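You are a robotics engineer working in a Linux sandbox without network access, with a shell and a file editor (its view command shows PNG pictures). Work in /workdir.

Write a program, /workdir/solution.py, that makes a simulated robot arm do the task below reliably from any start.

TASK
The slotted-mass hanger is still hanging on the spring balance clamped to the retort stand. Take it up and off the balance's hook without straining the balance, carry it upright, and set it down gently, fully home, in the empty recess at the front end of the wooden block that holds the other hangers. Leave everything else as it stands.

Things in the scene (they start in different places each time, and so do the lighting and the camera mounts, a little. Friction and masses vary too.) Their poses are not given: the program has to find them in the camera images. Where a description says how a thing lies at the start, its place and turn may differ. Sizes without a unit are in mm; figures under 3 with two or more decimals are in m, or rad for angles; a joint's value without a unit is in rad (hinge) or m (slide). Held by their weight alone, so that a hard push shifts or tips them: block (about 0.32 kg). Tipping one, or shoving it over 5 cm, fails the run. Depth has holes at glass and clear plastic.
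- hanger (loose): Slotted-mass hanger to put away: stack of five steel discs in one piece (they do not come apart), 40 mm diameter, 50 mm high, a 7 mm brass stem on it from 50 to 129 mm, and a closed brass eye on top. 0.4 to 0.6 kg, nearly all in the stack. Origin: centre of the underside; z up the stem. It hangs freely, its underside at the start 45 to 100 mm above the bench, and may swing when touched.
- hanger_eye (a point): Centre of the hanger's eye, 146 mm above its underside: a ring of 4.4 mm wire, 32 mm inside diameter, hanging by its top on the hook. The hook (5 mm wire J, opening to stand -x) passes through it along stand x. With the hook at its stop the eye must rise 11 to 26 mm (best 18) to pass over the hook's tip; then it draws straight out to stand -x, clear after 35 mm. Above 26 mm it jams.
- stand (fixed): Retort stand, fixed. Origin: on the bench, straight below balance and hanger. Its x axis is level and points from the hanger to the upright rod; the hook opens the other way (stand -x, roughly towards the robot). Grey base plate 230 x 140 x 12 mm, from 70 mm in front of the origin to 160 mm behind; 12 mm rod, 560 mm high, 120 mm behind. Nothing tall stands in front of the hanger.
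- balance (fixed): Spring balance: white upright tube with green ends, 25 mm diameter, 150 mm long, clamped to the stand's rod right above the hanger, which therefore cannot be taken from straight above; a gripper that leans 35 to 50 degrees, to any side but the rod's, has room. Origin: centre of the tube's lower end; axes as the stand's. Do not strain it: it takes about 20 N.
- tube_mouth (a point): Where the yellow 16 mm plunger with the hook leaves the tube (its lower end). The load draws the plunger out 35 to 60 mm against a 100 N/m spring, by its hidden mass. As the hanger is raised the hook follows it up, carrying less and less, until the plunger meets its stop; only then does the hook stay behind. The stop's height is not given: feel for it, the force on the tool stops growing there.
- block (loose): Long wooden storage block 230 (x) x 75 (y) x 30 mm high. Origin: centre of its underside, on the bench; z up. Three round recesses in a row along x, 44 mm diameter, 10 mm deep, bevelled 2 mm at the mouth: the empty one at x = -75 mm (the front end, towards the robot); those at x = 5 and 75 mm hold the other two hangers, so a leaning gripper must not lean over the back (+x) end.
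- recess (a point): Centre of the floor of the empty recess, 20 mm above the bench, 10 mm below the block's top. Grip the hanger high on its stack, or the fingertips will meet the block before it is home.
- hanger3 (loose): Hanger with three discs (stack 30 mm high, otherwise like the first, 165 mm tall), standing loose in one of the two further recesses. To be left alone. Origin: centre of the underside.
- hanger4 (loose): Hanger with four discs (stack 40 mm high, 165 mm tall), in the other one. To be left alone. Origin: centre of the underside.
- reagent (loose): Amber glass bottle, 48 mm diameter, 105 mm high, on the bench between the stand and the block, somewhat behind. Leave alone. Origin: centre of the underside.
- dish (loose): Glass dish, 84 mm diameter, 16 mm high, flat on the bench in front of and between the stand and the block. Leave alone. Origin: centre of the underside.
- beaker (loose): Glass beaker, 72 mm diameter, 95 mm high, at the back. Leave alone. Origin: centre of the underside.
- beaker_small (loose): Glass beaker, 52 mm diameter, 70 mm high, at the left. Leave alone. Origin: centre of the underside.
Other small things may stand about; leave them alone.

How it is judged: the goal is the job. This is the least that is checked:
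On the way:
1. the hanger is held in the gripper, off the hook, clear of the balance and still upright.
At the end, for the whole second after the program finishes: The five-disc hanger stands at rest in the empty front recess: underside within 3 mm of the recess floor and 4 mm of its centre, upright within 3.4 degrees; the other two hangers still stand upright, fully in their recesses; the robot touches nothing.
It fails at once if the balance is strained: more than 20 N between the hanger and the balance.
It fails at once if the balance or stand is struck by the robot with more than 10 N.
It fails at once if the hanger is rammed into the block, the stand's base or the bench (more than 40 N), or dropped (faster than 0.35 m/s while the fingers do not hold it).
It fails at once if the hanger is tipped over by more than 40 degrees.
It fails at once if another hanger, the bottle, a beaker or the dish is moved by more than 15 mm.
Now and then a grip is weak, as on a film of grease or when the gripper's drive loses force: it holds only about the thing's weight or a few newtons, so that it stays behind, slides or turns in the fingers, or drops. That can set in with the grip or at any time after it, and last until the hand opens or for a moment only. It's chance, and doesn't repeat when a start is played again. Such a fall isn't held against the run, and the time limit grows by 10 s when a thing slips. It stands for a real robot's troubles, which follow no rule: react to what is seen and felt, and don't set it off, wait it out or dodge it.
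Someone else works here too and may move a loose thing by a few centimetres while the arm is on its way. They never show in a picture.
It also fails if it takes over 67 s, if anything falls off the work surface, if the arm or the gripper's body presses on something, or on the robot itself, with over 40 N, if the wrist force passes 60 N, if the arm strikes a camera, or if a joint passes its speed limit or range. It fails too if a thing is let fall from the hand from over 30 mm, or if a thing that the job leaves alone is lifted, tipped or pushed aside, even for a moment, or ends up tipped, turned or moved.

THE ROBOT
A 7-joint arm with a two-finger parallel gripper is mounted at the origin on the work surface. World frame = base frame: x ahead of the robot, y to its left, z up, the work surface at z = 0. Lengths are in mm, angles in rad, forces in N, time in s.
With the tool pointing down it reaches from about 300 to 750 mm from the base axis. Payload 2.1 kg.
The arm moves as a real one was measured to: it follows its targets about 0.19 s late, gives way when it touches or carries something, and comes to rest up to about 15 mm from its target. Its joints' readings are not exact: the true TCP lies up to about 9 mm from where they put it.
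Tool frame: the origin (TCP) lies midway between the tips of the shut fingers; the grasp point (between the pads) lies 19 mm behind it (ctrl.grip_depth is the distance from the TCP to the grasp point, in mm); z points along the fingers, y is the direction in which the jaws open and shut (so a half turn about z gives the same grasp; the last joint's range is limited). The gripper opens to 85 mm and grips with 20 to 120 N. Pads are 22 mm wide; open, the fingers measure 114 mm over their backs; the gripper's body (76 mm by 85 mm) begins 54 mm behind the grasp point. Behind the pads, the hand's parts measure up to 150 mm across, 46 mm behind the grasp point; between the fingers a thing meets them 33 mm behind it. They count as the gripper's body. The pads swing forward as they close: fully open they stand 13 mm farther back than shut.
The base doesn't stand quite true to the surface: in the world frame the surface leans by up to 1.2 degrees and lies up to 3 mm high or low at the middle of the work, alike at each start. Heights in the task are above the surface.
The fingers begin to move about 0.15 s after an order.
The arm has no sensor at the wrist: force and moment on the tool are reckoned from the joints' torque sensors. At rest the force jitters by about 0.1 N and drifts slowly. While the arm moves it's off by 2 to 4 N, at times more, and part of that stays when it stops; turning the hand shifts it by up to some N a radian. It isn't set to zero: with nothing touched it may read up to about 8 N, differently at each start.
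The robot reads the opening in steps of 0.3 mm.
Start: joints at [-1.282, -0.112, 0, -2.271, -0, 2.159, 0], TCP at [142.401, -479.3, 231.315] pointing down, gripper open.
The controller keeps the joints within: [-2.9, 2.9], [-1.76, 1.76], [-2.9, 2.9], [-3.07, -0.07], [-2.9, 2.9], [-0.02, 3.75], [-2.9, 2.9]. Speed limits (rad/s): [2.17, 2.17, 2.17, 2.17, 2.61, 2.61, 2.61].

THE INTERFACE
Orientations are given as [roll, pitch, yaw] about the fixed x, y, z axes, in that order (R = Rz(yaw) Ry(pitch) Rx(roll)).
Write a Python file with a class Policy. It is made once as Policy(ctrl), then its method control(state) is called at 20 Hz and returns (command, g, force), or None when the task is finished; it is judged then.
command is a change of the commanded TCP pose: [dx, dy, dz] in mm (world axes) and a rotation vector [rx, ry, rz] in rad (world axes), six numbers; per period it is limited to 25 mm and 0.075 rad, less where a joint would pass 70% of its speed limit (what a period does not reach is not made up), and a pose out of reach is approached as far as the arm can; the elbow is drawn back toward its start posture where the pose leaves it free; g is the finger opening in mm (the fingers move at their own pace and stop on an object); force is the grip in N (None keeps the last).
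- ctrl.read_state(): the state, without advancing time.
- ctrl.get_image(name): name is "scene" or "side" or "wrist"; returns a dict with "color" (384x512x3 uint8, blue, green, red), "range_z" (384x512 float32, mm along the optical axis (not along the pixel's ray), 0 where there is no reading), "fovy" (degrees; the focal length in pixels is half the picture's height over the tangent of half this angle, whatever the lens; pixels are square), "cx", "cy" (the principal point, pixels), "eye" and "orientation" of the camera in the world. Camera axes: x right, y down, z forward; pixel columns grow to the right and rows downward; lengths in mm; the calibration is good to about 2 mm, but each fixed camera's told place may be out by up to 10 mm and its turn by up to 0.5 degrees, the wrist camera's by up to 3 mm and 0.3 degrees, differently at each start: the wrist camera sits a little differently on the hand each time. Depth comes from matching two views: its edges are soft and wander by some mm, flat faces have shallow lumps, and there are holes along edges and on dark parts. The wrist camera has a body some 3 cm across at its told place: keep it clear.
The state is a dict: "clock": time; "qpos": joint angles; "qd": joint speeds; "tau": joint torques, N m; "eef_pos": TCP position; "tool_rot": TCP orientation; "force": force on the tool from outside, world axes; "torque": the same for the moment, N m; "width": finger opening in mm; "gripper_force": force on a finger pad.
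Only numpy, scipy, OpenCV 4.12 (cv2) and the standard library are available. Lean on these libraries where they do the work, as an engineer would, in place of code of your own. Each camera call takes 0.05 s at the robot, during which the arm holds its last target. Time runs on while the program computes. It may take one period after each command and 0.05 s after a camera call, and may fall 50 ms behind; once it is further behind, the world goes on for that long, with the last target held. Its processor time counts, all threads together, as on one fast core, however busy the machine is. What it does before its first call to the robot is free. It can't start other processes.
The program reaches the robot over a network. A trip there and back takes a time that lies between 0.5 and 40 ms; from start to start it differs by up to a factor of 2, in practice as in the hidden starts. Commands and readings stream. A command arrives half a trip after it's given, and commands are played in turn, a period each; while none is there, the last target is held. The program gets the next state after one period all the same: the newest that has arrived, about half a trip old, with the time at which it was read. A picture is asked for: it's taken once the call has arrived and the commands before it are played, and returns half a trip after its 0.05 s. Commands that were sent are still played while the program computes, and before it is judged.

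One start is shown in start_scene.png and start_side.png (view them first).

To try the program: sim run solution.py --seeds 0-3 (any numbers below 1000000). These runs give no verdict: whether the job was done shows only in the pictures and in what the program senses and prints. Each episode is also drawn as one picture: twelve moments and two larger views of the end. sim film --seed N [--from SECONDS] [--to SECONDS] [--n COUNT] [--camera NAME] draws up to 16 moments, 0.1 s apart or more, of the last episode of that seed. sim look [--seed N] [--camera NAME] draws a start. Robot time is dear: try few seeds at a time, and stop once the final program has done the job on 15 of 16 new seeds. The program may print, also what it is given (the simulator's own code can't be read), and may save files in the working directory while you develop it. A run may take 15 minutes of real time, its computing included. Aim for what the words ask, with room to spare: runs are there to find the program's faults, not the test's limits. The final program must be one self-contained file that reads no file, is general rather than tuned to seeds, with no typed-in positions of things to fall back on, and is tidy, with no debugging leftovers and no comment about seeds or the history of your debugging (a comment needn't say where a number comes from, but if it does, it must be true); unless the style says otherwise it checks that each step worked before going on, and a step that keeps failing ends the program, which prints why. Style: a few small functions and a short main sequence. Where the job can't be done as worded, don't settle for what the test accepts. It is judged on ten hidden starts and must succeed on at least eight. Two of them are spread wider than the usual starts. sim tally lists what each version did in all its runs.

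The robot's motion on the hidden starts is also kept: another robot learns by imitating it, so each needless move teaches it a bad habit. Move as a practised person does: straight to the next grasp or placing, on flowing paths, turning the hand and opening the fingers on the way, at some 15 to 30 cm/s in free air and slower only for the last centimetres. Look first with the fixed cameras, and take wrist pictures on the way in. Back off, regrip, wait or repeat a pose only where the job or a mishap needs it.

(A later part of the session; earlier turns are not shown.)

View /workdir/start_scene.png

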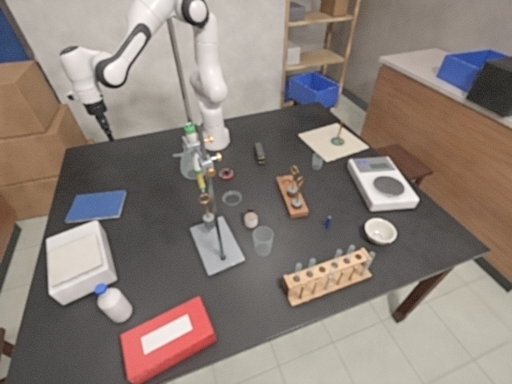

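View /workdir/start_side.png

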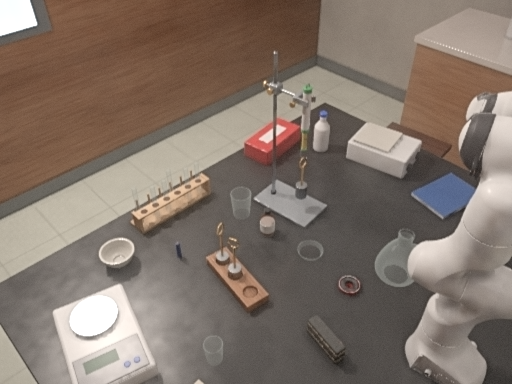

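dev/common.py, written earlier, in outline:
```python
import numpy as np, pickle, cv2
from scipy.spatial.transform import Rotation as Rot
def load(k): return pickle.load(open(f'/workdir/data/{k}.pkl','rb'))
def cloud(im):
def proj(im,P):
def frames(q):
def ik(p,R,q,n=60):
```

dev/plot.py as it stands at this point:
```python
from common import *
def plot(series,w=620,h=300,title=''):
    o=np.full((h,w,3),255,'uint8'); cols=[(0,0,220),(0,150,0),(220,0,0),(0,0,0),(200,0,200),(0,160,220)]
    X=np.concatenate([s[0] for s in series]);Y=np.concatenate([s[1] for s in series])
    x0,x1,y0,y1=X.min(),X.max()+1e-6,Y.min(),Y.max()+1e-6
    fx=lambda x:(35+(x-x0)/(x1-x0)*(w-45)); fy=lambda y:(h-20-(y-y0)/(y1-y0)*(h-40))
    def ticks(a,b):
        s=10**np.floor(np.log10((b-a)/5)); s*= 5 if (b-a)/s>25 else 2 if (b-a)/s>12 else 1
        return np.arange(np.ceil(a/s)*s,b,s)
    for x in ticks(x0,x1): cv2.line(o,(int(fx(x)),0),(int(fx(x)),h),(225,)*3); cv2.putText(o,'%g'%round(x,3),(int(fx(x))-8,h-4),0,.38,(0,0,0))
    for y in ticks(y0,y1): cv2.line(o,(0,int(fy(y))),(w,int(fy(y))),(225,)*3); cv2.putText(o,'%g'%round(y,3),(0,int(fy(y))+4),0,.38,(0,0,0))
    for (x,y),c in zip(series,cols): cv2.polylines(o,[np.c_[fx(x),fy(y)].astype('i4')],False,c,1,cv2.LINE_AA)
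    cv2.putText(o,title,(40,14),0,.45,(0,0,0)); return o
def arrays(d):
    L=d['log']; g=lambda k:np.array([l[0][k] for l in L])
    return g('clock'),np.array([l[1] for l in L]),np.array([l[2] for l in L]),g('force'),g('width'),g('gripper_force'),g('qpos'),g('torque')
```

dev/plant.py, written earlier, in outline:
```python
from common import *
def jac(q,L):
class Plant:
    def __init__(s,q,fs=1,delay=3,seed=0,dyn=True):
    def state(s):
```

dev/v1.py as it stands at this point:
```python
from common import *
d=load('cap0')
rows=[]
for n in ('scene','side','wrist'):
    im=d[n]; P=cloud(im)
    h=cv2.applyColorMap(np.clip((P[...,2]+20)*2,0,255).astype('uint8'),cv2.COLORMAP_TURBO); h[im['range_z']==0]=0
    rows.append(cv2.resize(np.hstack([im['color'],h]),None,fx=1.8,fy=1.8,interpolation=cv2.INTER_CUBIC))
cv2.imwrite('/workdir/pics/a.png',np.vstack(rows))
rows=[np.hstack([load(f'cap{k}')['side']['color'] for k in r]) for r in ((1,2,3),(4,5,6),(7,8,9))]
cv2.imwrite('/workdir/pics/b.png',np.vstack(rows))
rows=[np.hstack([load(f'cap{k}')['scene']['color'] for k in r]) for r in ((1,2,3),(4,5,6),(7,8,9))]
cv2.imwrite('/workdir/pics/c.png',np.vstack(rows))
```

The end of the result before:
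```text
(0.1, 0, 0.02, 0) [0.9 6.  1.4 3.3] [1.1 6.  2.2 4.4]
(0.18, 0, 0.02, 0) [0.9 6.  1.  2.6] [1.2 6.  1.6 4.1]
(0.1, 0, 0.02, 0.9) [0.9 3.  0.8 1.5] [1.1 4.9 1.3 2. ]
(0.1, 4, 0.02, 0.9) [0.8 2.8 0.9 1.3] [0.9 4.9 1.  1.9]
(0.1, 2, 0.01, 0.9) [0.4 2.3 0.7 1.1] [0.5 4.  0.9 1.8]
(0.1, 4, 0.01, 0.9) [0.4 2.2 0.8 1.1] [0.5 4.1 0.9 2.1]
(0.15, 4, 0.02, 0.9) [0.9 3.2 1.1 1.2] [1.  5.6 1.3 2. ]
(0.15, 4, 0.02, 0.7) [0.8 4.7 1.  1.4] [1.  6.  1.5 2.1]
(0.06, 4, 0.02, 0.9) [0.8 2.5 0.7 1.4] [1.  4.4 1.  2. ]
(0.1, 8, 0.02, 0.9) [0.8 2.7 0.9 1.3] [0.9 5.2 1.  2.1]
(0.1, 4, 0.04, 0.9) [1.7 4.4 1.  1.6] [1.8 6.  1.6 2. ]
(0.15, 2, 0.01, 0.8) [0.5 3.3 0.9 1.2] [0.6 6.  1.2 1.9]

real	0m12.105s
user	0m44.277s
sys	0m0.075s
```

```bash
cd /workdir; cat > solution.py <<'E'
"""Take the hanger off the spring balance and stand it in the block's empty recess.

Units: mm, rad, N, s. A pose is [x, y, z, roll, pitch, yaw] of the grasp point,
with all angles zero for a hand that points straight down.

The hand leans in obliquely, from the block's side of the stand, because joint 6 cannot
lean it straight outward. The wrist camera then rides below the fingers, where it sees
the held stack and the recess in one picture.
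"""
from collections import deque

import cv2
import numpy as np
from scipy.optimize import least_squares
from scipy.spatial.transform import Rotation as Rot

DT = 0.05
Z = np.array([0.0, 0.0, 1.0])
DOWN = Rot.from_euler("x", np.pi)
LEAN = np.radians(41)
GRIP_HEIGHT = 37.0      # grasp point above the hanger's underside
GRIP_FORCE = 80.0
SPRING = 0.1            # the balance's stiffness, N / mm
HOOK_RISE = 18.0        # rise beyond the plunger's stop that clears the hook's tip
PLUNGER_STUB = 18.5     # length of yellow that stays out of the tube at the stop
TRAVEL_HEIGHT = 255.0   # empty hand, above everything but the stand
CARRY_HEIGHT = 130.0    # hanger's underside, above the bottle
ATTEMPTS = 4


class Failure(Exception):
    """The job cannot go on; the message says why."""


class Mishap(Exception):
    """A step went wrong in a way that a fresh grasp may mend."""


# ------------------------------------------------------------------ geometry

def heading(angle):
    return np.array([np.cos(angle), np.sin(angle), 0.0])


def bearing(point):
    return np.arctan2(point[1], point[0])


def radius(point):
    return np.hypot(point[0], point[1])


def tilt(a, b):
    """The shortest rotation that takes unit vector a to unit vector b."""
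    return Rot.from_quat(np.r_[np.cross(a, b), 1 + a @ b])


def make_pose(point, rot):
    return np.r_[point, (rot * DOWN).as_euler("xyz")]


def rotation(pose):
    return Rot.from_euler("xyz", pose[3:]) * DOWN


def shifted(pose, offset):
    return pose + np.r_[offset, 0, 0, 0]


def difference(a, b):
    """The displacement and rotation vector from pose b to pose a."""
    return np.r_[a[:3] - b[:3], (rotation(a) * rotation(b).inv()).as_rotvec()]


def leaning(point, azimuth, up=Z, lean=LEAN):
    """Pose with level jaws and the fingers pointing down and along azimuth."""
    return make_pose(point, tilt(Z, up) * Rot.from_euler("xyz", [0, -lean, azimuth]) * DOWN)


# ------------------------------------------------------------------ pictures

class View:
    """One picture as coloured world points with their heights above the bench."""

    def __init__(self, image, stride=1):
        self.color, self.depth = image["color"], image["range_z"]
        self.eye = np.asarray(image["eye"], float)
        self.rot = Rot.from_euler("xyz", image["orientation"])
        self.focal = len(self.depth) / 2 / np.tan(np.radians(image["fovy"]) / 2)
        self.centre = np.array([image["cx"], image["cy"]])
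        v, u = stride * np.array(np.nonzero(self.depth[::stride, ::stride]))
        rays = np.c_[(np.c_[u, v] - self.centre) / self.focal, np.ones(len(u))]
        self.points = self.eye + (rays * self.depth[v, u, None]) @ self.rot.as_matrix().T
        self.plane = fit_bench(self.points)
        self.up = np.r_[-self.plane[:2], 1] / np.hypot(1, radius(self.plane))
        self.height = self.points[:, 2] - self.bench(self.points)
        b, g, r = cv2.GaussianBlur(self.color, (0, 0), 0.7)[v, u].T.astype(float)
        self.bright = (b + g + r) / 3
        self.green = (g - np.maximum(r, b)) / (b + g + r + 30) > 0.05
        self.warm = (r - b) / (b + g + r + 30) > 0.1

    def bench(self, points):
        return points[..., :2] @ self.plane[:2] + self.plane[2]

    def near(self, point, reach):
        return ((self.points[:, :2] - point[:2]) ** 2).sum(1) < reach ** 2

    def sample(self, picture, points, interpolation):
        """What the picture shows at a grid of world points, and their ranges."""
        local = (points - self.eye) @ self.rot.as_matrix()
        pixels = (local[..., :2] / local[..., 2:] * self.focal + self.centre).astype(np.float32)
        return cv2.remap(picture.astype(np.float32), pixels, None, interpolation), local[..., 2]


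def fit_bench(points):
    """Coefficients of the bench's plane z = a x + b y + c."""
    p = thinned(points, 6000)
    p = p[(abs(p[:, 2]) < 40) & (abs(p[:, 0] - 520) < 350) & (abs(p[:, 1]) < 550)]
    if len(p) < 100:
        raise Failure("the bench is not in the picture")
    terms = np.c_[p[:, :2], np.ones(len(p))]
    plane = np.array([0, 0, np.percentile(p[:, 2], 35)])
    for tolerance in (10, 7, 5, 4, 3):
        near = abs(terms @ plane - p[:, 2]) < tolerance
        plane = np.linalg.lstsq(terms[near], p[near, 2], rcond=None)[0]
    return plane


def thinned(points, count):
    return points[::max(1, len(points) // count)]


def match_rectangle(points, size, yaws, cell=4.0):
    """Centre, yaw and score (1 at best) of the rectangle that the points fill, seen from above."""
    if len(points) < 50:
        return np.zeros(3), 0.0, 0.0
    corner = points[:, :2].min(0) - 10 * cell
    index = ((points[:, :2] - corner) / cell).astype(int)
    grid = np.zeros(index.max(0) + 11, np.float32)
    grid[index[:, 0], index[:, 1]] = 1
    grid = cv2.morphologyEx(grid, cv2.MORPH_CLOSE, np.ones((3, 3)))
    x, y = np.mgrid[-38:39, -38:39] * cell
    matches = []
    for yaw in yaws:
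        c, s, _ = heading(yaw)
        outside = np.maximum(abs(c * x + s * y) - size[0] / 2, abs(c * y - s * x) - size[1] / 2)
        kernel = (2.0 * (outside < 0) - (outside < 16)) / (outside < 0).sum()
        _, score, _, at = cv2.minMaxLoc(cv2.filter2D(grid, -1, kernel, borderType=cv2.BORDER_CONSTANT))
        matches.append((np.r_[corner + (np.array(at[::-1]) + 0.5) * cell, 0], yaw, score))
    return max(matches, key=lambda match: match[2])


# ------------------------------------------------------------- fixed cameras

def range_scale(view):
    """The factor on a fixed camera's ranges that puts the middle of the bench at z = 0."""
    return view.eye[2] / (view.eye[2] - view.bench(np.array([550.0, 0.0])))


def in_reach(view, chosen):
    """The chosen points, their ranges corrected, that lie in the arm's working area."""
    points = view.eye + (view.points[chosen] - view.eye) * range_scale(view)
    return points[(abs(points[:, 0] - 600) < 320) & (abs(points[:, 1]) < 520)]


def survey_stand(views):
    """Origin and yaw of the stand: the pale plate below the balance's green ends."""
    ends = np.vstack([in_reach(v, v.green & (v.height > 250)) for v in views])
    if len(ends) < 4:
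        raise Failure("the balance is not in the pictures")
    balance, plate = np.median(ends, 0), []
    for v in views:
        around = v.near(balance + [45, 0, 0], 190) & (abs(v.height - 8) < 14)
        pale = cv2.threshold(v.bright[around].astype(np.uint8), 0, 255, cv2.THRESH_OTSU)[0]
        plate.append(in_reach(v, around & (v.bright > pale) & (v.height > 4)))
    centre, yaw, score = match_rectangle(np.vstack(plate), (230, 140), np.radians(np.arange(-60, 61, 2)))
    origin = centre - 45 * heading(yaw)
    if score < 0.4 or radius(origin - balance) > 50:
        raise Failure("the stand's plate is not below the balance")
    return origin, yaw


def survey_block(views):
    """Floor centre of the empty recess, and the block's yaw."""
    wood = np.vstack([in_reach(v, v.warm & (abs(v.height - 30) < 12)) for v in views])
    centre, yaw, score = match_rectangle(wood, (230, 75), np.radians(np.arange(-60, 61, 4)))
    if score < 0.3:
        raise Failure("the block is not in the pictures")
    return centre - 75 * heading(yaw) + 20 * Z, yaw


def survey_obstacles(views):
    """Places (x, y) that no camera sees through 55 mm above the bench; this finds glass too."""
    grid = np.moveaxis(np.mgrid[150:850:8.0, -550:550:8.0, 55:56], 0, -1)[:, :, 0]
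    hidden = np.ones(grid.shape[:2], np.uint8)
    for view in views:
        seen, ranges = view.sample(view.depth, grid, cv2.INTER_NEAREST)
        hidden[seen * range_scale(view) > ranges + 20] = 0
    return grid[cv2.morphologyEx(hidden, cv2.MORPH_OPEN, np.ones((2, 2))) > 0, :2]


def plunger_travel(view, stand):
    """How far the plunger will rise to its stop, from the length of yellow that shows."""
    toward = heading(bearing(stand - view.eye))
    z, across = np.mgrid[180:420:1.0, -45:46:1.0]
    sheet = stand - 8 * toward + z[..., None] * Z + across[..., None] * np.cross(Z, toward)
    b, g, r = cv2.split(view.sample(view.color, sheet, cv2.INTER_CUBIC)[0])
    yellow = np.minimum(r, g) - b - 0.5 * np.maximum(r - g, 0)
    _, strength, _, (column, row) = cv2.minMaxLoc(cv2.blur(yellow, (9, 41)))
    strip = slice(max(column - 3, 0), column + 4)
    faint = np.flatnonzero(np.r_[True, yellow[1:-1, strip].mean(1) < strength / 2, True])
    low, high = faint[faint <= row].max(), faint[faint >= row].min()
    # Colour is blurred more than brightness: take the ends where red meets the green caps.
    slope = np.gradient(r[:, strip].mean(1))
    low += np.argmax(np.roll(slope, 4 - low)[:16]) - 4
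    high += np.argmin(np.roll(slope, 10 - high)[:14]) - 10
    behind_rim = 6 * (view.eye[2] - z[row, 0]) / radius(stand - view.eye)
    return high - low + behind_rim - PLUNGER_STUB


def choose_azimuth(spot, yaw, side, obstacles):
    """Which way the fingers point at spot: easy on the joints, not from behind, camera in the clear."""
    easiest = np.interp(radius(spot), [480, 680], [45, 25])
    costs = {}
    for swing in np.arange(easiest - 15, 76, 2.5):
        azimuth = bearing(spot) + side * np.radians(swing)
        camera = (spot - 160 * heading(azimuth))[:2]
        clearance = np.linalg.norm(obstacles - camera, axis=1).min(initial=55)
        costs[azimuth] = abs(swing - easiest) + 2 * (55 - clearance) + 2 * max(np.degrees(abs(azimuth - yaw)) - 88, 0)
    return min(costs, key=costs.get)


# -------------------------------------------------------------- wrist camera

def solid_distance(*excess):
    """Signed distance to a convex solid, from the distances beyond its perpendicular faces."""
    excess = np.array(excess)
    return np.linalg.norm(np.maximum(excess, 0), axis=0) + np.minimum(excess.max(0), 0)


def fit_surface(distance, guess):
    """Parameters that put the points on a surface, and the share that ends up within 1.5 mm."""
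    guess = least_squares(distance, guess, loss="soft_l1", max_nfev=12, ftol=1e-3).x
    fit = least_squares(distance, guess, loss="cauchy", f_scale=0.6, max_nfev=12, ftol=1e-3)
    return fit.x, np.mean(abs(fit.fun) < 1.5)


def fit_hanger(view, chosen):
    """Underside centre and axis of the hanger, taken to be the densest upright thing chosen; or None."""
    points = view.points[chosen]
    if len(points) < 60:
        return None
    cells, counts = np.unique(points[:, :2] // 12, axis=0, return_counts=True)
    middle = np.r_[12 * cells[counts.argmax()] + 6, 0]
    middle += 12 * heading(bearing(middle - view.eye))
    points = thinned(points[radius((points - middle).T) < 38], 700)

    def axis_of(p):
        axis = view.up + [p[3] / 50, p[4] / 50, 0]
        return axis / np.linalg.norm(axis)

    def distance(p):
        along = (points - p[:3]) @ axis_of(p)
        radial = np.linalg.norm(points - p[:3] - np.outer(along, axis_of(p)), axis=1)
        return np.minimum(solid_distance(radial - 20, abs(along) - 25), solid_distance(radial - 3.5, 25 - along))

    middle = np.median(points, 0) + 14 * heading(bearing(middle - view.eye))
    p, share = fit_surface(distance, np.r_[middle[:2], np.percentile(points[:, 2], 35), 0, 0])
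    return (p[:3] - 25 * axis_of(p), axis_of(p)) if share > 0.6 else None


def fit_block(view, recess, yaw):
    """Floor centre of the empty recess and the block's yaw, sought near the given ones; or None."""
    wood = view.warm & view.near(recess + 60 * heading(yaw), 170) & (abs(view.height - 19) < 15)
    points = np.c_[view.points[:, :2], view.height][wood]
    centre, yaw, score = match_rectangle(points[points[:, 2] > 17], (230, 75), yaw + np.radians(np.arange(-28, 29, 4)))
    if score < 0.1:
        return None
    points = points[abs((points - centre) @ heading(yaw + np.pi / 2)) < 55]
    recess = centre + (np.percentile((points - centre) @ heading(yaw), 1) + 40) * heading(yaw)
    points = thinned(points[radius((points - recess).T) < 75], 1200)

    def distance(p):
        turn = p[3] / 50
        x, y, z = np.array([heading(turn), heading(turn + np.pi / 2), Z]) @ (points - p[:3]).T
        radial = np.hypot(x, y)
        hole = np.minimum(solid_distance(radial - 22, -z), solid_distance((radial - z - 14) / 2 ** 0.5, -z))
        return np.maximum(solid_distance(abs(x - 75) - 115, abs(y) - 37.5, z - 10), -hole)

    p, share = fit_surface(distance, np.r_[recess[:2], 20, 50 * yaw])
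    return (p[:3] + view.bench(p) * Z, p[3] / 50) if share > 0.85 else None


# -------------------------------------------------------------------- motion

LINKS = [(0, 333, 0), (0, 0, -1), (0, 316, 1), (82.5, 0, 1), (-82.5, 384, -1), (0, 0, 1), (88, 107, 1)]
JOINT_STIFFNESS = np.diag([40, 30, 50, 25, 35, 25, 10.0])               # N m / rad
FLANGE_STIFFNESS = np.diag([750, 750, 750, 15, 15, 15.0])               # N / m and N m / rad
JOINT_FRICTION = np.array([1.0, 0.95, 0.85, 1.1, 0.65, 0.55, 0.22])     # N m


def jacobians(q, point):
    """Jacobians (m, rad) at the flange and at a point on the hand. LINKS: a, d, quarter twists."""
    origin, frame, origins, axes = np.zeros(3), np.eye(3), [], []
    for (a, d, twist), angle in zip(LINKS, q):
        origin = origin + a * frame[:, 0]
        frame = frame @ Rot.from_euler("XZ", [twist * np.pi / 2, angle]).as_matrix()
        origin = origin + d * frame[:, 2]
        origins.append(origin)
        axes.append(frame[:, 2])
    return [np.hstack([np.cross(axes, p - np.array(origins)) / 1000, axes]).T for p in (origin, point)]


class Arm:
    """Streams smooth moves; they are generators that yield one command per control period.

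    The arm is soft, so each command leads the target by the give that joint friction
    and the load will cause, and an integrator trims what error remains.
    """
    SCALE = np.array([1, 1, 1, 220, 220, 220.0])    # mm of path that a unit of each coordinate counts for
    METRES = np.array([1e-3, 1e-3, 1e-3, 1, 1, 1])
    ACCELERATION = 550.0
    LAG = 0.26

    def __init__(self, ctrl, state):
        self.ctrl = ctrl
        self.sense(state)
        self.target, self.sent = self.pose.copy(), self.pose.copy()
        self.velocity, self.trim, self.lead = np.zeros((3, 6))
        self.history = deque([(state["clock"], self.target)], 20)
        self.opening, self.load, self.trimming = 85.0, 0.0, True

    def sense(self, state):
        rot = Rot.from_euler("xyz", state["tool_rot"])
        self.pose = make_pose(state["eef_pos"] - self.ctrl.grip_depth * rot.apply(Z), rot)
        self.state, self.force, self.width = state, np.asarray(state["force"]), state["width"]

    def error(self):
        """How far the hand is from where the targets, followed LAG late, should have it."""
        times, poses = map(np.array, zip(*self.history))
        due = np.array([np.interp(self.state["clock"] - self.LAG, times, p) for p in poses.T])
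        return np.clip(difference(due, self.pose) * self.SCALE, -6, 6) / self.SCALE

    def give(self, twist):
        """The arm's deflection by its load and by joint friction while it moves with this twist."""
        flange, hand = jacobians(self.state["qpos"], self.pose[:3])
        speeds = np.linalg.pinv(hand) @ (twist * self.METRES)
        torques = JOINT_FRICTION * np.tanh(speeds / 0.012) + self.load * hand[2]
        return hand @ np.linalg.solve(JOINT_STIFFNESS + flange.T @ FLANGE_STIFFNESS @ flange, torques) / self.METRES

    def step(self, velocity):
        """Advance the target by one period, changing its velocity smoothly toward the given one."""
        change = velocity - self.velocity
        self.velocity += change * min(1, self.ACCELERATION * DT / (np.linalg.norm(change) + 1e-9))
        before, self.target = self.target, self.target + self.velocity * DT / self.SCALE
        self.history.append((self.state["clock"], self.target))
        error = self.error() * self.trimming
        self.trim += 0.1 * error
        self.lead += 0.6 * (self.give(difference(self.target, before) / DT + 3 * error) - self.lead)
        offset = self.trim + self.lead
        rot = Rot.from_rotvec(offset[3:]) * rotation(self.target)
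        before, self.sent = self.sent, make_pose(self.target[:3] + offset[:3], rot)
        command = difference(self.sent, before)
        command[:3] += self.ctrl.grip_depth * (rot.apply(Z) - rotation(before).apply(Z))
        return command, self.opening, GRIP_FORCE

    def move(self, goal, speed=270, within=0.3, until=lambda: False):
        """Head for goal; with a large `within` the next move rounds the corner without stopping.

        Returns whether `until` cut the move short.
        """
        while (length := np.linalg.norm(gap := (goal - self.target) * self.SCALE)) > within:
            if until():
                return True
            yield self.step(gap / length * min(speed, np.sqrt(1.2 * self.ACCELERATION * length), length / (2 * DT)))
        return False

    def wait(self, seconds, until=lambda: False):
        for _ in range(round(seconds / DT)):
            if until():
                return
            yield self.step(np.zeros(6))


# ------------------------------------------------------------------- the job

class Job:
    """What is known of the scene, and the steps of the job."""

    def __init__(self, arm):
        self.arm = arm
        wrist = arm.ctrl.get_image("wrist")
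        to_hand = rotation(arm.pose).inv()
        self.camera_place = to_hand.apply(wrist["eye"] - arm.pose[:3])
        self.camera_turn = to_hand * Rot.from_euler("xyz", wrist["orientation"])
        views = [View(arm.ctrl.get_image(name)) for name in ("side", "scene")]
        self.stand, self.stand_yaw = survey_stand(views)
        self.recess, self.block_yaw = survey_block(views)
        self.obstacles = survey_obstacles(views)
        self.travel = plunger_travel(views[0], self.stand)
        if not 27 < self.travel < 68:
            raise Failure("the plunger's length cannot be made out")
        self.side = np.sign(bearing(self.stand) - bearing(self.recess))
        self.azimuth = choose_azimuth(self.stand, self.stand_yaw, self.side, self.obstacles)
        self.up, self.hooked = Z, True
        self.hanger = self.axis = None      # underside centre and axis, in the world
        self.hold = None                    # the same in the hand's frame

    def look(self):
        """A wrist picture, with the hand's pose when it was taken and the fingers' points marked."""
        view = View(self.arm.ctrl.get_image("wrist"), stride=2)
        view.hand_turn = view.rot * self.camera_turn.inv()
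        view.hand = view.eye - view.hand_turn.apply(self.camera_place)
        x, y, z = ((view.points - view.hand) @ view.hand_turn.as_matrix()).T
        view.fingers = (z < 24) & (abs(y) > self.arm.width / 2 - 5) & (abs(x) < 20) | (z < -40) & (abs(x) < 45)
        self.up = view.up
        return view

    def find_hanger(self, view, around, reach):
        """Update the hanger's place from a picture; returns whether it was seen."""
        chosen = view.near(around, reach) & (view.height > 19) & ~view.fingers & (view.points[:, 2] < view.eye[2] + 20)
        chosen &= ~(view.warm & (view.height < 35)) & ~view.near(self.stand + 120 * heading(self.stand_yaw), 35)
        for offset in (80, 150):
            chosen &= ~(view.near(self.recess + offset * heading(self.block_yaw), 34) & (view.height < 65))
        found = fit_hanger(view, chosen)
        if found:
            self.hanger, self.axis = found
        return bool(found)

    def check_hold(self):
        """Look how the hanger lies in the hand; returns the picture."""
        view = self.look()
        if not self.find_hanger(view, view.hand, 40) or self.empty() or np.linalg.norm(self.hanger - view.hand) > 68:
            raise Mishap("the hanger is not in the fingers")
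        self.hold = view.hand_turn.inv().apply([self.hanger - view.hand, self.axis])
        return view

    def empty(self):
        return not 34 < self.arm.width < 44

    def holding_at(self, point, azimuth):
        """The hand's pose that has the held hanger upright with its underside at point."""
        rot = rotation(leaning(point, azimuth, self.up))
        rot = tilt(rot.apply(self.hold[1]), self.up) * rot
        return make_pose(point - rot.apply(self.hold[0]), rot)

    def bring(self, point, speed, within=0.3, azimuth=None, until=lambda: False):
        """Move the held hanger's underside to point, watching that it stays in the fingers."""
        goal = self.holding_at(point, self.azimuth if azimuth is None else azimuth)
        stopped = yield from self.arm.move(goal, speed, within, lambda: self.empty() or until())
        if self.empty():
            raise Mishap("the hanger slipped out of the fingers")
        return stopped

    def approach(self):
        """Swing round in front of the stand and find the hanger on the way."""
        if self.side < 0:
            front = (radius(self.stand) - 190) * heading(bearing(self.stand) - 0.1)
            yield from self.arm.move(leaning(front + TRAVEL_HEIGHT * Z, self.azimuth, lean=0.6 * LEAN), within=70)
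        lookout = leaning(self.stand - 150 * heading(self.azimuth) + TRAVEL_HEIGHT * Z, self.azimuth)
        for within in (50, 15, 0.3):
            yield from self.arm.move(lookout, within=within)
            if self.find_hanger(self.look(), self.stand, 60):
                return
        raise Failure("the hanger is not below the balance")

    def grasp_pose(self):
        return leaning(self.hanger + GRIP_HEIGHT * self.up, self.azimuth, self.up)

    def reach(self):
        """Come down behind the hanger and look at it again from close by."""
        yield from self.arm.move(shifted(self.grasp_pose(), 30 * Z - 55 * heading(self.azimuth)), within=20)
        if not self.find_hanger(self.look(), self.hanger, 55):
            raise Mishap("the hanger is not where it was seen")

    def grasp(self):
        arm, goal = self.arm, self.grasp_pose()
        yield from arm.move(goal, 110, within=2)
        arm.opening = 0.0
        yield from arm.move(goal)
        yield from arm.wait(1.2, until=lambda: arm.width < 44)
        yield from arm.wait(0.1)
        if self.hooked:
            self.rest = self.hanger
        self.check_hold()

    def lift_over_hook(self, rise):
        """Raise the hanger from where it hung, taking over its weight; returns the point reached."""
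        arm, start, base = self.arm, self.arm.target[2], self.arm.force[2] + self.arm.load
        weight = SPRING * self.travel

        def jammed():
            arm.load = max(arm.load, min(SPRING * (arm.target[2] - start), weight))
            return arm.force[2] < base - weight - 5

        top, grip = self.rest + rise * self.up, self.hold[0]
        if (yield from self.bring(top, 70, within=4, until=jammed)):
            top = arm.pose[:3] + rotation(arm.pose).apply(grip) - 8 * self.up
        self.check_hold()
        if np.linalg.norm(self.hold[0] - grip) > 4:
            raise Mishap("the hanger slid in the fingers")
        yield from self.bring(top, 70, within=1.5)
        return top

    def unhook(self):
        """Lift the eye over the hook's tip and draw it out, a little higher if it catches."""
        arm, out = self.arm, -heading(self.stand_yaw)
        for extra in (0, 5, 10):
            top = yield from self.lift_over_hook(self.travel + HOOK_RISE + extra)
            base = arm.force @ out
            if not (yield from self.bring(top + 60 * out, 70, within=12, until=lambda: arm.force @ out < base - 6)):
                self.hooked = False
                return
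            yield from self.bring(top, 100)
        raise Failure("the eye keeps catching on the hook")

    def carry(self):
        """Arc round to the front of the block, clear of the other hangers."""
        self.azimuth = choose_azimuth(self.recess, self.block_yaw, self.side, self.obstacles)
        turn = self.side * 130 / radius(self.recess)
        beside = (radius(self.recess) - 45) * heading(bearing(self.recess) + turn)
        yield from self.bring(beside + CARRY_HEIGHT * Z, 250, within=55, azimuth=self.azimuth + turn)
        yield from self.bring(self.recess - 35 * heading(self.block_yaw) + 75 * Z, 200, within=25)

    def line_up(self):
        """Come down over the recess, correcting by pictures that show both it and the hanger."""
        heights = [40, 20]
        for _ in range(8):
            found = fit_block(self.check_hold(), self.recess, self.block_yaw)
            if not found:
                yield from self.bring(self.recess - 45 * heading(self.block_yaw) + 75 * Z, 150)
                continue
            moved = radius(found[0] - self.recess)
            self.recess, self.block_yaw = found
            if not heights and moved < 2.5:
                return
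            height = heights.pop(0) if heights else 20
            yield from self.bring(self.recess + height * self.up, 3 * height, within=height / 6)
        raise Failure("the recess cannot be made out")

    def seat(self):
        """Lower the hanger to the recess's floor and let the floor take its weight."""
        arm = self.arm
        for _ in range(3):
            yield from self.line_up()
            base = arm.force[2]
            yield from self.bring(self.recess - 1 * self.up, 25, until=lambda: arm.force[2] > base + 10)
            arm.trimming, arm.load = False, -1.0
            yield from arm.wait(0.35)
            self.check_hold()
            if (self.hanger - self.recess) @ self.up < 2.5:
                return
            arm.trimming, arm.load = True, SPRING * self.travel
            yield from self.bring(self.recess + 35 * self.up, 60, within=2)
        raise Failure("the hanger does not go into the recess")

    def release(self):
        """Open, back away and see that the hanger stands home."""
        arm = self.arm
        arm.opening = 70.0
        yield from arm.wait(1.0, until=lambda: arm.width > 48)
        arm.trimming, arm.load = True, 0.0
        away = shifted(arm.target, 55 * Z - 65 * heading(self.azimuth))
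        yield from arm.move(away, 160, within=3)
        view = self.look()
        yield from arm.move(away)
        recess, _ = fit_block(view, self.recess, self.block_yaw) or (self.recess, None)
        if not self.find_hanger(view, recess, 40) or np.linalg.norm(self.hanger - recess) > 5:
            raise Mishap("the hanger does not stand in the recess")

    def recover(self):
        raise Failure("no recovery yet")
        yield

    def run(self):
        yield from self.approach()
        yield from self.reach()
        for _ in range(ATTEMPTS):
            try:
                yield from self.grasp()
                if self.hooked:
                    yield from self.unhook()
                yield from self.carry()
                yield from self.seat()
                yield from self.release()
                return
            except Mishap as mishap:
                print(f"{self.arm.state['clock']:.1f} s: {mishap}")
            yield from self.recover()
        raise Failure("too many mishaps")


class Policy:
    def __init__(self, ctrl):
        self.ctrl, self.arm, self.steps = ctrl, None, None

    def control(self, state):
        try:
            if self.arm is None:
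                self.arm = Arm(self.ctrl, state)
                self.steps = Job(self.arm).run()
            self.arm.sense(state)
            return next(self.steps, None)
        except Failure as failure:
            print(f"stopped: {failure}")
            return None
E
cat > dev/v14.py <<'E'
import sys; sys.path.insert(0,'/workdir')
from common import *
from solution import *
import time
np.set_printoptions(precision=2,suppress=True,linewidth=190)
t=[]
for k in range(10):
    d=load(f'cap{k}'); t0=time.process_time(); V=[View(d[n]) for n in('side','scene')]
    S,sy=survey_stand(V); B,by=survey_block(V); O=survey_obstacles(V); sg=np.sign(S[1]-B[1])
    a=choose_azimuth(S,sy,sg,O); a2=choose_azimuth(B,by,sg,O)
    print(k,S,round(sy,2),B,round(by,2),round(plunger_travel(V[0],S),1),np.degrees([a-bearing(S),a2-bearing(B),a-sy,a2-by]),round(time.process_time()-t0,2))
    o=np.full((350,380,3),255,'uint8'); px=lambda p:(int((550-p[1])/2.9),int((900-p[0])/2.3))
    for p in O: cv2.circle(o,px(p),1,(0,0,0),-1)
    for p,z in((S,a),(B,a2)): cv2.line(o,px(p),px(p-160*heading(z)),(0,0,255))
    o[0]=o[:,0]=0;t.append(o)
cv2.imwrite('/workdir/pics/a.png',np.vstack([np.hstack(t[:5]),np.hstack(t[5:])]))
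for k in('r177870','r178093','r180565'):
    d=load(k); V=[View(i[1]) for i in d['im'][:2]]; S,_=survey_stand(V); print(plunger_travel(V[0],S))
E
python3 dev/v14.py
```

View /workdir/pics/a.png

```text
0 [478.21 308.12   0.  ] -0.35 [ 481.59 -117.89   20.  ] 0.21 46.8 [36.11 43.42 88.91 17.66] 0.58
1 [ 640.07 -175.79    0.  ] 0.31 [497.27 234.97  20.  ] -0.07 51.6 [-26.62 -38.   -59.98  -8.71] 0.53
2 [ 457.38 -147.91    0.  ] -0.14 [468.48 352.62  20.  ] -0.28 43.1 [-44.93 -34.36 -54.85  18.6 ] 0.5
3 [ 667.37 -273.57    0.  ] 0.07 [392.95 275.09  20.  ] -0.28 45.1 [-25.   -45.   -51.29   5.99] 0.51
4 [663.43 134.57   0.  ] -0.28 [ 548.57 -150.34   20.  ] -0.14 37.5 [25.31 36.12 52.77 28.79] 0.52
5 [504.22 135.44   0.  ] -0.31 [ 475.64 -260.11   20.  ] -0.28 53.1 [25.79 38.79 58.83 26.12] 0.51
6 [ 644.97 -250.66    0.  ] 0.21 [464.46 271.38  20.  ] 0.35 49.5 [-25.   -39.21 -58.24 -28.91] 0.5
7 [ 606.33 -193.39    0.  ] -0.21 [479.09 294.69  20.  ] 0.21 52.6 [-29.36 -36.75 -35.05 -17.16] 0.5
8 [562.66 222.52   0.  ] 0.24 [ 559.19 -231.56   20.  ] -0.14 57.5 [32.49 32.48 40.07 17.98] 0.51
9 [524.21 291.07   0.  ] -0.07 [ 461.6  -171.77   20.  ] -0.14 43.4 [33.04 51.25 66.08 38.84] 0.5
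47.81172861686048
45.60311725843347
53.06309053067008
```

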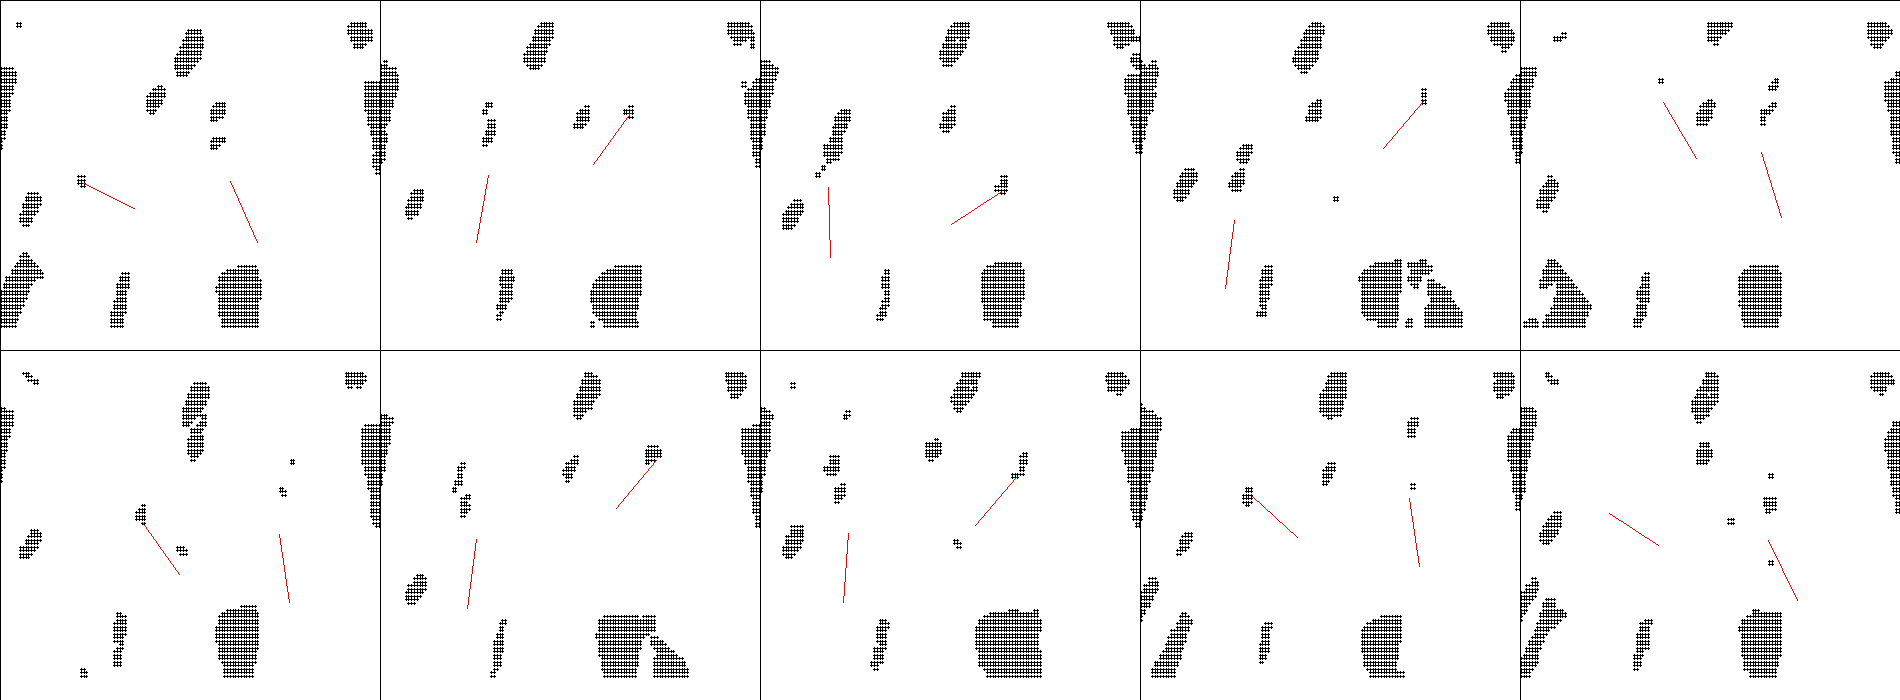

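```bash
cd /workdir; export OMP_NUM_THREADS=1 OPENBLAS_NUM_THREADS=1; python3 - <<'E'
s=open('solution.py').read()
a=s.index("    _, strength, _, (column, row)"); b=s.index("def choose_azimuth")
s=s[:a]+'''    column, row = cv2.minMaxLoc(cv2.blur(yellow, (9, 41)))[3]
    # The yellow ends where red falls to the green caps; brightness is sharper than colour.
    red = r[:, max(column - 3, 0):column + 4].mean(1)
    level = 0.6 * np.median(red[max(row - 15, 0):row + 16]) + 0.4 * red[row:row + 55].min()
    dark = np.flatnonzero(np.r_[True, red[1:-1] < level, True])
    return dark[dark >= row].min() - dark[dark <= row].max() - PLUNGER_STUB


'''+s[b:]
s=s.replace("PLUNGER_STUB = 18.5","PLUNGER_STUB = 13.0").replace("cv2.MORPH_OPEN, np.ones((2, 2))","cv2.MORPH_OPEN, np.ones((3, 3))")
open('solution.py','w').write(s)
E
python3 dev/v14.py
cat > dev/v15.py <<'E'
import sys; sys.path.insert(0,'/workdir')
from plot import *
import solution; from solution import *
src=open('/workdir/solution.py').read().replace("    return dark[dark >= row]","    DBG.append((r,g,b,red,level,row,column))\n    return dark[dark >= row]"); DBG=[]; exec(src)
t=[]
for k in range(10):
    d=load(f'cap{k}'); V=[View(d[n]) for n in('side','scene')]; S,_=survey_stand(V); L=plunger_travel(V[0],S); r,g,b,red,level,row,col=DBG[-1]; z=np.arange(240.)
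    o=np.clip(np.dstack([b,g,r]),0,255).astype('uint8'); o[row,col]=0
    t.append(np.hstack([o[::-1],plot([(z,red),(z,z*0+level),(np.r_[row,row],np.r_[level,level+20])],520,240,title=str(L))]))
t+=[t[0]*0]*2
cv2.imwrite('/workdir/pics/b.png',np.vstack([np.hstack(t[i:i+3]) for i in(0,3,6,9)]))
E
python3 dev/v15.py
cat > dev/t2.py <<'E'
import sys; sys.path.insert(0,'/workdir')
from plant import *
from solution import *
from multiprocessing import Pool
def trial(a):
    r,sg,ph=a; b=.35*sg*-1; pl=Plant(Q0,dyn=False,delay=1); arm=Arm(pl,pl.state()); arm.give=lambda t:np.zeros(6); arm.trimming=False; az=b+sg*np.radians(ph); m=[]
    def seq():
        yield from arm.move(leaning(570*heading(-b)+255*Z,-b+sg*.7),within=30)
        yield from arm.move(leaning(570*heading(-b)+150*Z,-b+sg*.7),within=3); m.clear()
        turn=sg*130/r
        yield from arm.move(leaning((r-45)*heading(b+turn)+167*Z,az+turn),within=55)
        yield from arm.move(leaning((r-35)*heading(b)+132*Z,az),within=25)
        yield from arm.move(leaning(r*heading(b)+57*Z,az),50); yield from arm.wait(2)
        yield from arm.move(leaning(r*heading(b)+112*Z-65*heading(az),az))
    for c in seq():
        pl.step(c[0]); arm.sense(pl.state()); m.append(np.minimum(pl.q-LO,HI-pl.q))
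    m=np.array(m).min(0); return '%5.2f(%d)'%(m.min(),m.argmin()+1)
with Pool(4) as P:
  for sg in(-1,1):
    for r in(400,440,480,520,560,620,700):
        print(sg,r,P.map(trial,[(r,sg,ph) for ph in(10,20,25,30,35,40,50,60,75)]))
E
python3 dev/t2.py
```

View /workdir/pics/b.png

```text
0 [478.21 308.12   0.  ] -0.35 [ 481.59 -117.89   20.  ] 0.21 44.0 [36.11 43.42 88.91 17.66] 0.19
1 [ 640.07 -175.79    0.  ] 0.31 [497.27 234.97  20.  ] -0.07 45.0 [-26.62 -38.   -59.98  -8.71] 0.18
2 [ 457.38 -147.91    0.  ] -0.14 [468.48 352.62  20.  ] -0.28 37.0 [-44.93 -34.36 -54.85  18.6 ] 0.17
3 [ 667.37 -273.57    0.  ] 0.07 [392.95 275.09  20.  ] -0.28 47.0 [-25.   -45.   -51.29   5.99] 0.17
4 [663.43 134.57   0.  ] -0.28 [ 548.57 -150.34   20.  ] -0.14 36.0 [25.31 36.12 52.77 28.79] 0.17
5 [504.22 135.44   0.  ] -0.31 [ 475.64 -260.11   20.  ] -0.28 49.0 [40.79 38.79 73.83 26.12] 0.16
6 [ 644.97 -250.66    0.  ] 0.21 [464.46 271.38  20.  ] 0.35 48.0 [-25.   -39.21 -58.24 -28.91] 0.17
7 [ 606.33 -193.39    0.  ] -0.21 [479.09 294.69  20.  ] 0.21 43.0 [-29.36 -36.75 -35.05 -17.16] 0.16
8 [562.66 222.52   0.  ] 0.24 [ 559.19 -231.56   20.  ] -0.14 53.0 [32.49 32.48 40.07 17.98] 0.17
9 [524.21 291.07   0.  ] -0.07 [ 461.6  -171.77   20.  ] -0.14 35.0 [33.04 51.25 66.08 38.84] 0.17
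45.0
46.0
48.0
-1 400 ['-0.08(7)', ' 0.05(4)', ' 0.04(4)', '-0.14(6)', '-0.02(6)', '-0.01(4)', ' 0.03(4)', ' 0.10(4)', ' 0.22(4)']
-1 440 ['-0.06(7)', ' 0.13(7)', ' 0.16(4)', ' 0.17(4)', ' 0.15(4)', ' 0.13(4)', ' 0.16(4)', ' 0.22(4)', ' 0.28(7)']
-1 480 [' 0.03(7)', ' 0.23(7)', ' 0.28(4)', ' 0.28(4)', ' 0.27(4)', ' 0.26(4)', ' 0.29(4)', ' 0.35(4)', ' 0.33(7)']
-1 520 [' 0.16(7)', ' 0.34(7)', ' 0.38(7)', ' 0.39(4)', ' 0.39(4)', ' 0.38(4)', ' 0.41(4)', ' 0.44(7)', ' 0.38(7)']
-1 560 [' 0.28(7)', ' 0.45(7)', ' 0.48(7)', ' 0.49(4)', ' 0.49(4)', ' 0.50(4)', ' 0.52(7)', ' 0.50(7)', ' 0.44(7)']
-1 620 [' 0.49(7)', ' 0.61(4)', ' 0.61(4)', ' 0.62(4)', ' 0.63(4)', ' 0.63(4)', ' 0.64(7)', ' 0.60(7)', ' 0.53(7)']
-1 700 [' 0.68(4)', ' 0.68(4)', ' 0.68(4)', ' 0.68(4)', ' 0.68(4)', ' 0.68(4)', ' 0.68(4)', ' 0.68(4)', ' 0.67(7)']
1 400 ['-0.08(7)', ' 0.04(4)', ' 0.03(4)', ' 0.04(4)', ' 0.03(4)', ' 0.04(4)', ' 0.07(4)', ' 0.14(4)', ' 0.25(4)']
1 440 ['-0.05(7)', ' 0.11(7)', ' 0.16(4)', ' 0.16(4)', ' 0.17(4)', ' 0.17(4)', ' 0.20(4)', ' 0.26(4)', ' 0.31(7)']
1 480 [' 0.01(7)', ' 0.19(7)', ' 0.25(7)', ' 0.28(4)', ' 0.28(4)', ' 0.29(4)', ' 0.32(4)', ' 0.37(4)', ' 0.37(7)']
1 520 [' 0.10(7)', ' 0.28(7)', ' 0.33(7)', ' 0.37(7)', ' 0.39(4)', ' 0.40(4)', ' 0.43(4)', ' 0.45(7)', ' 0.42(7)']
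1 560 [' 0.22(7)', ' 0.38(7)', ' 0.43(7)', ' 0.46(7)', ' 0.49(7)', ' 0.50(4)', ' 0.52(7)', ' 0.52(7)', ' 0.48(7)']
1 620 [' 0.42(7)', ' 0.55(7)', ' 0.59(7)', ' 0.61(7)', ' 0.62(4)', ' 0.63(4)', ' 0.64(7)', ' 0.63(7)', ' 0.58(7)']
1 700 [' 0.68(4)', ' 0.68(4)', ' 0.68(4)', ' 0.68(4)', ' 0.68(4)', ' 0.68(4)', ' 0.68(4)', ' 0.68(4)', ' 0.68(4)']
```

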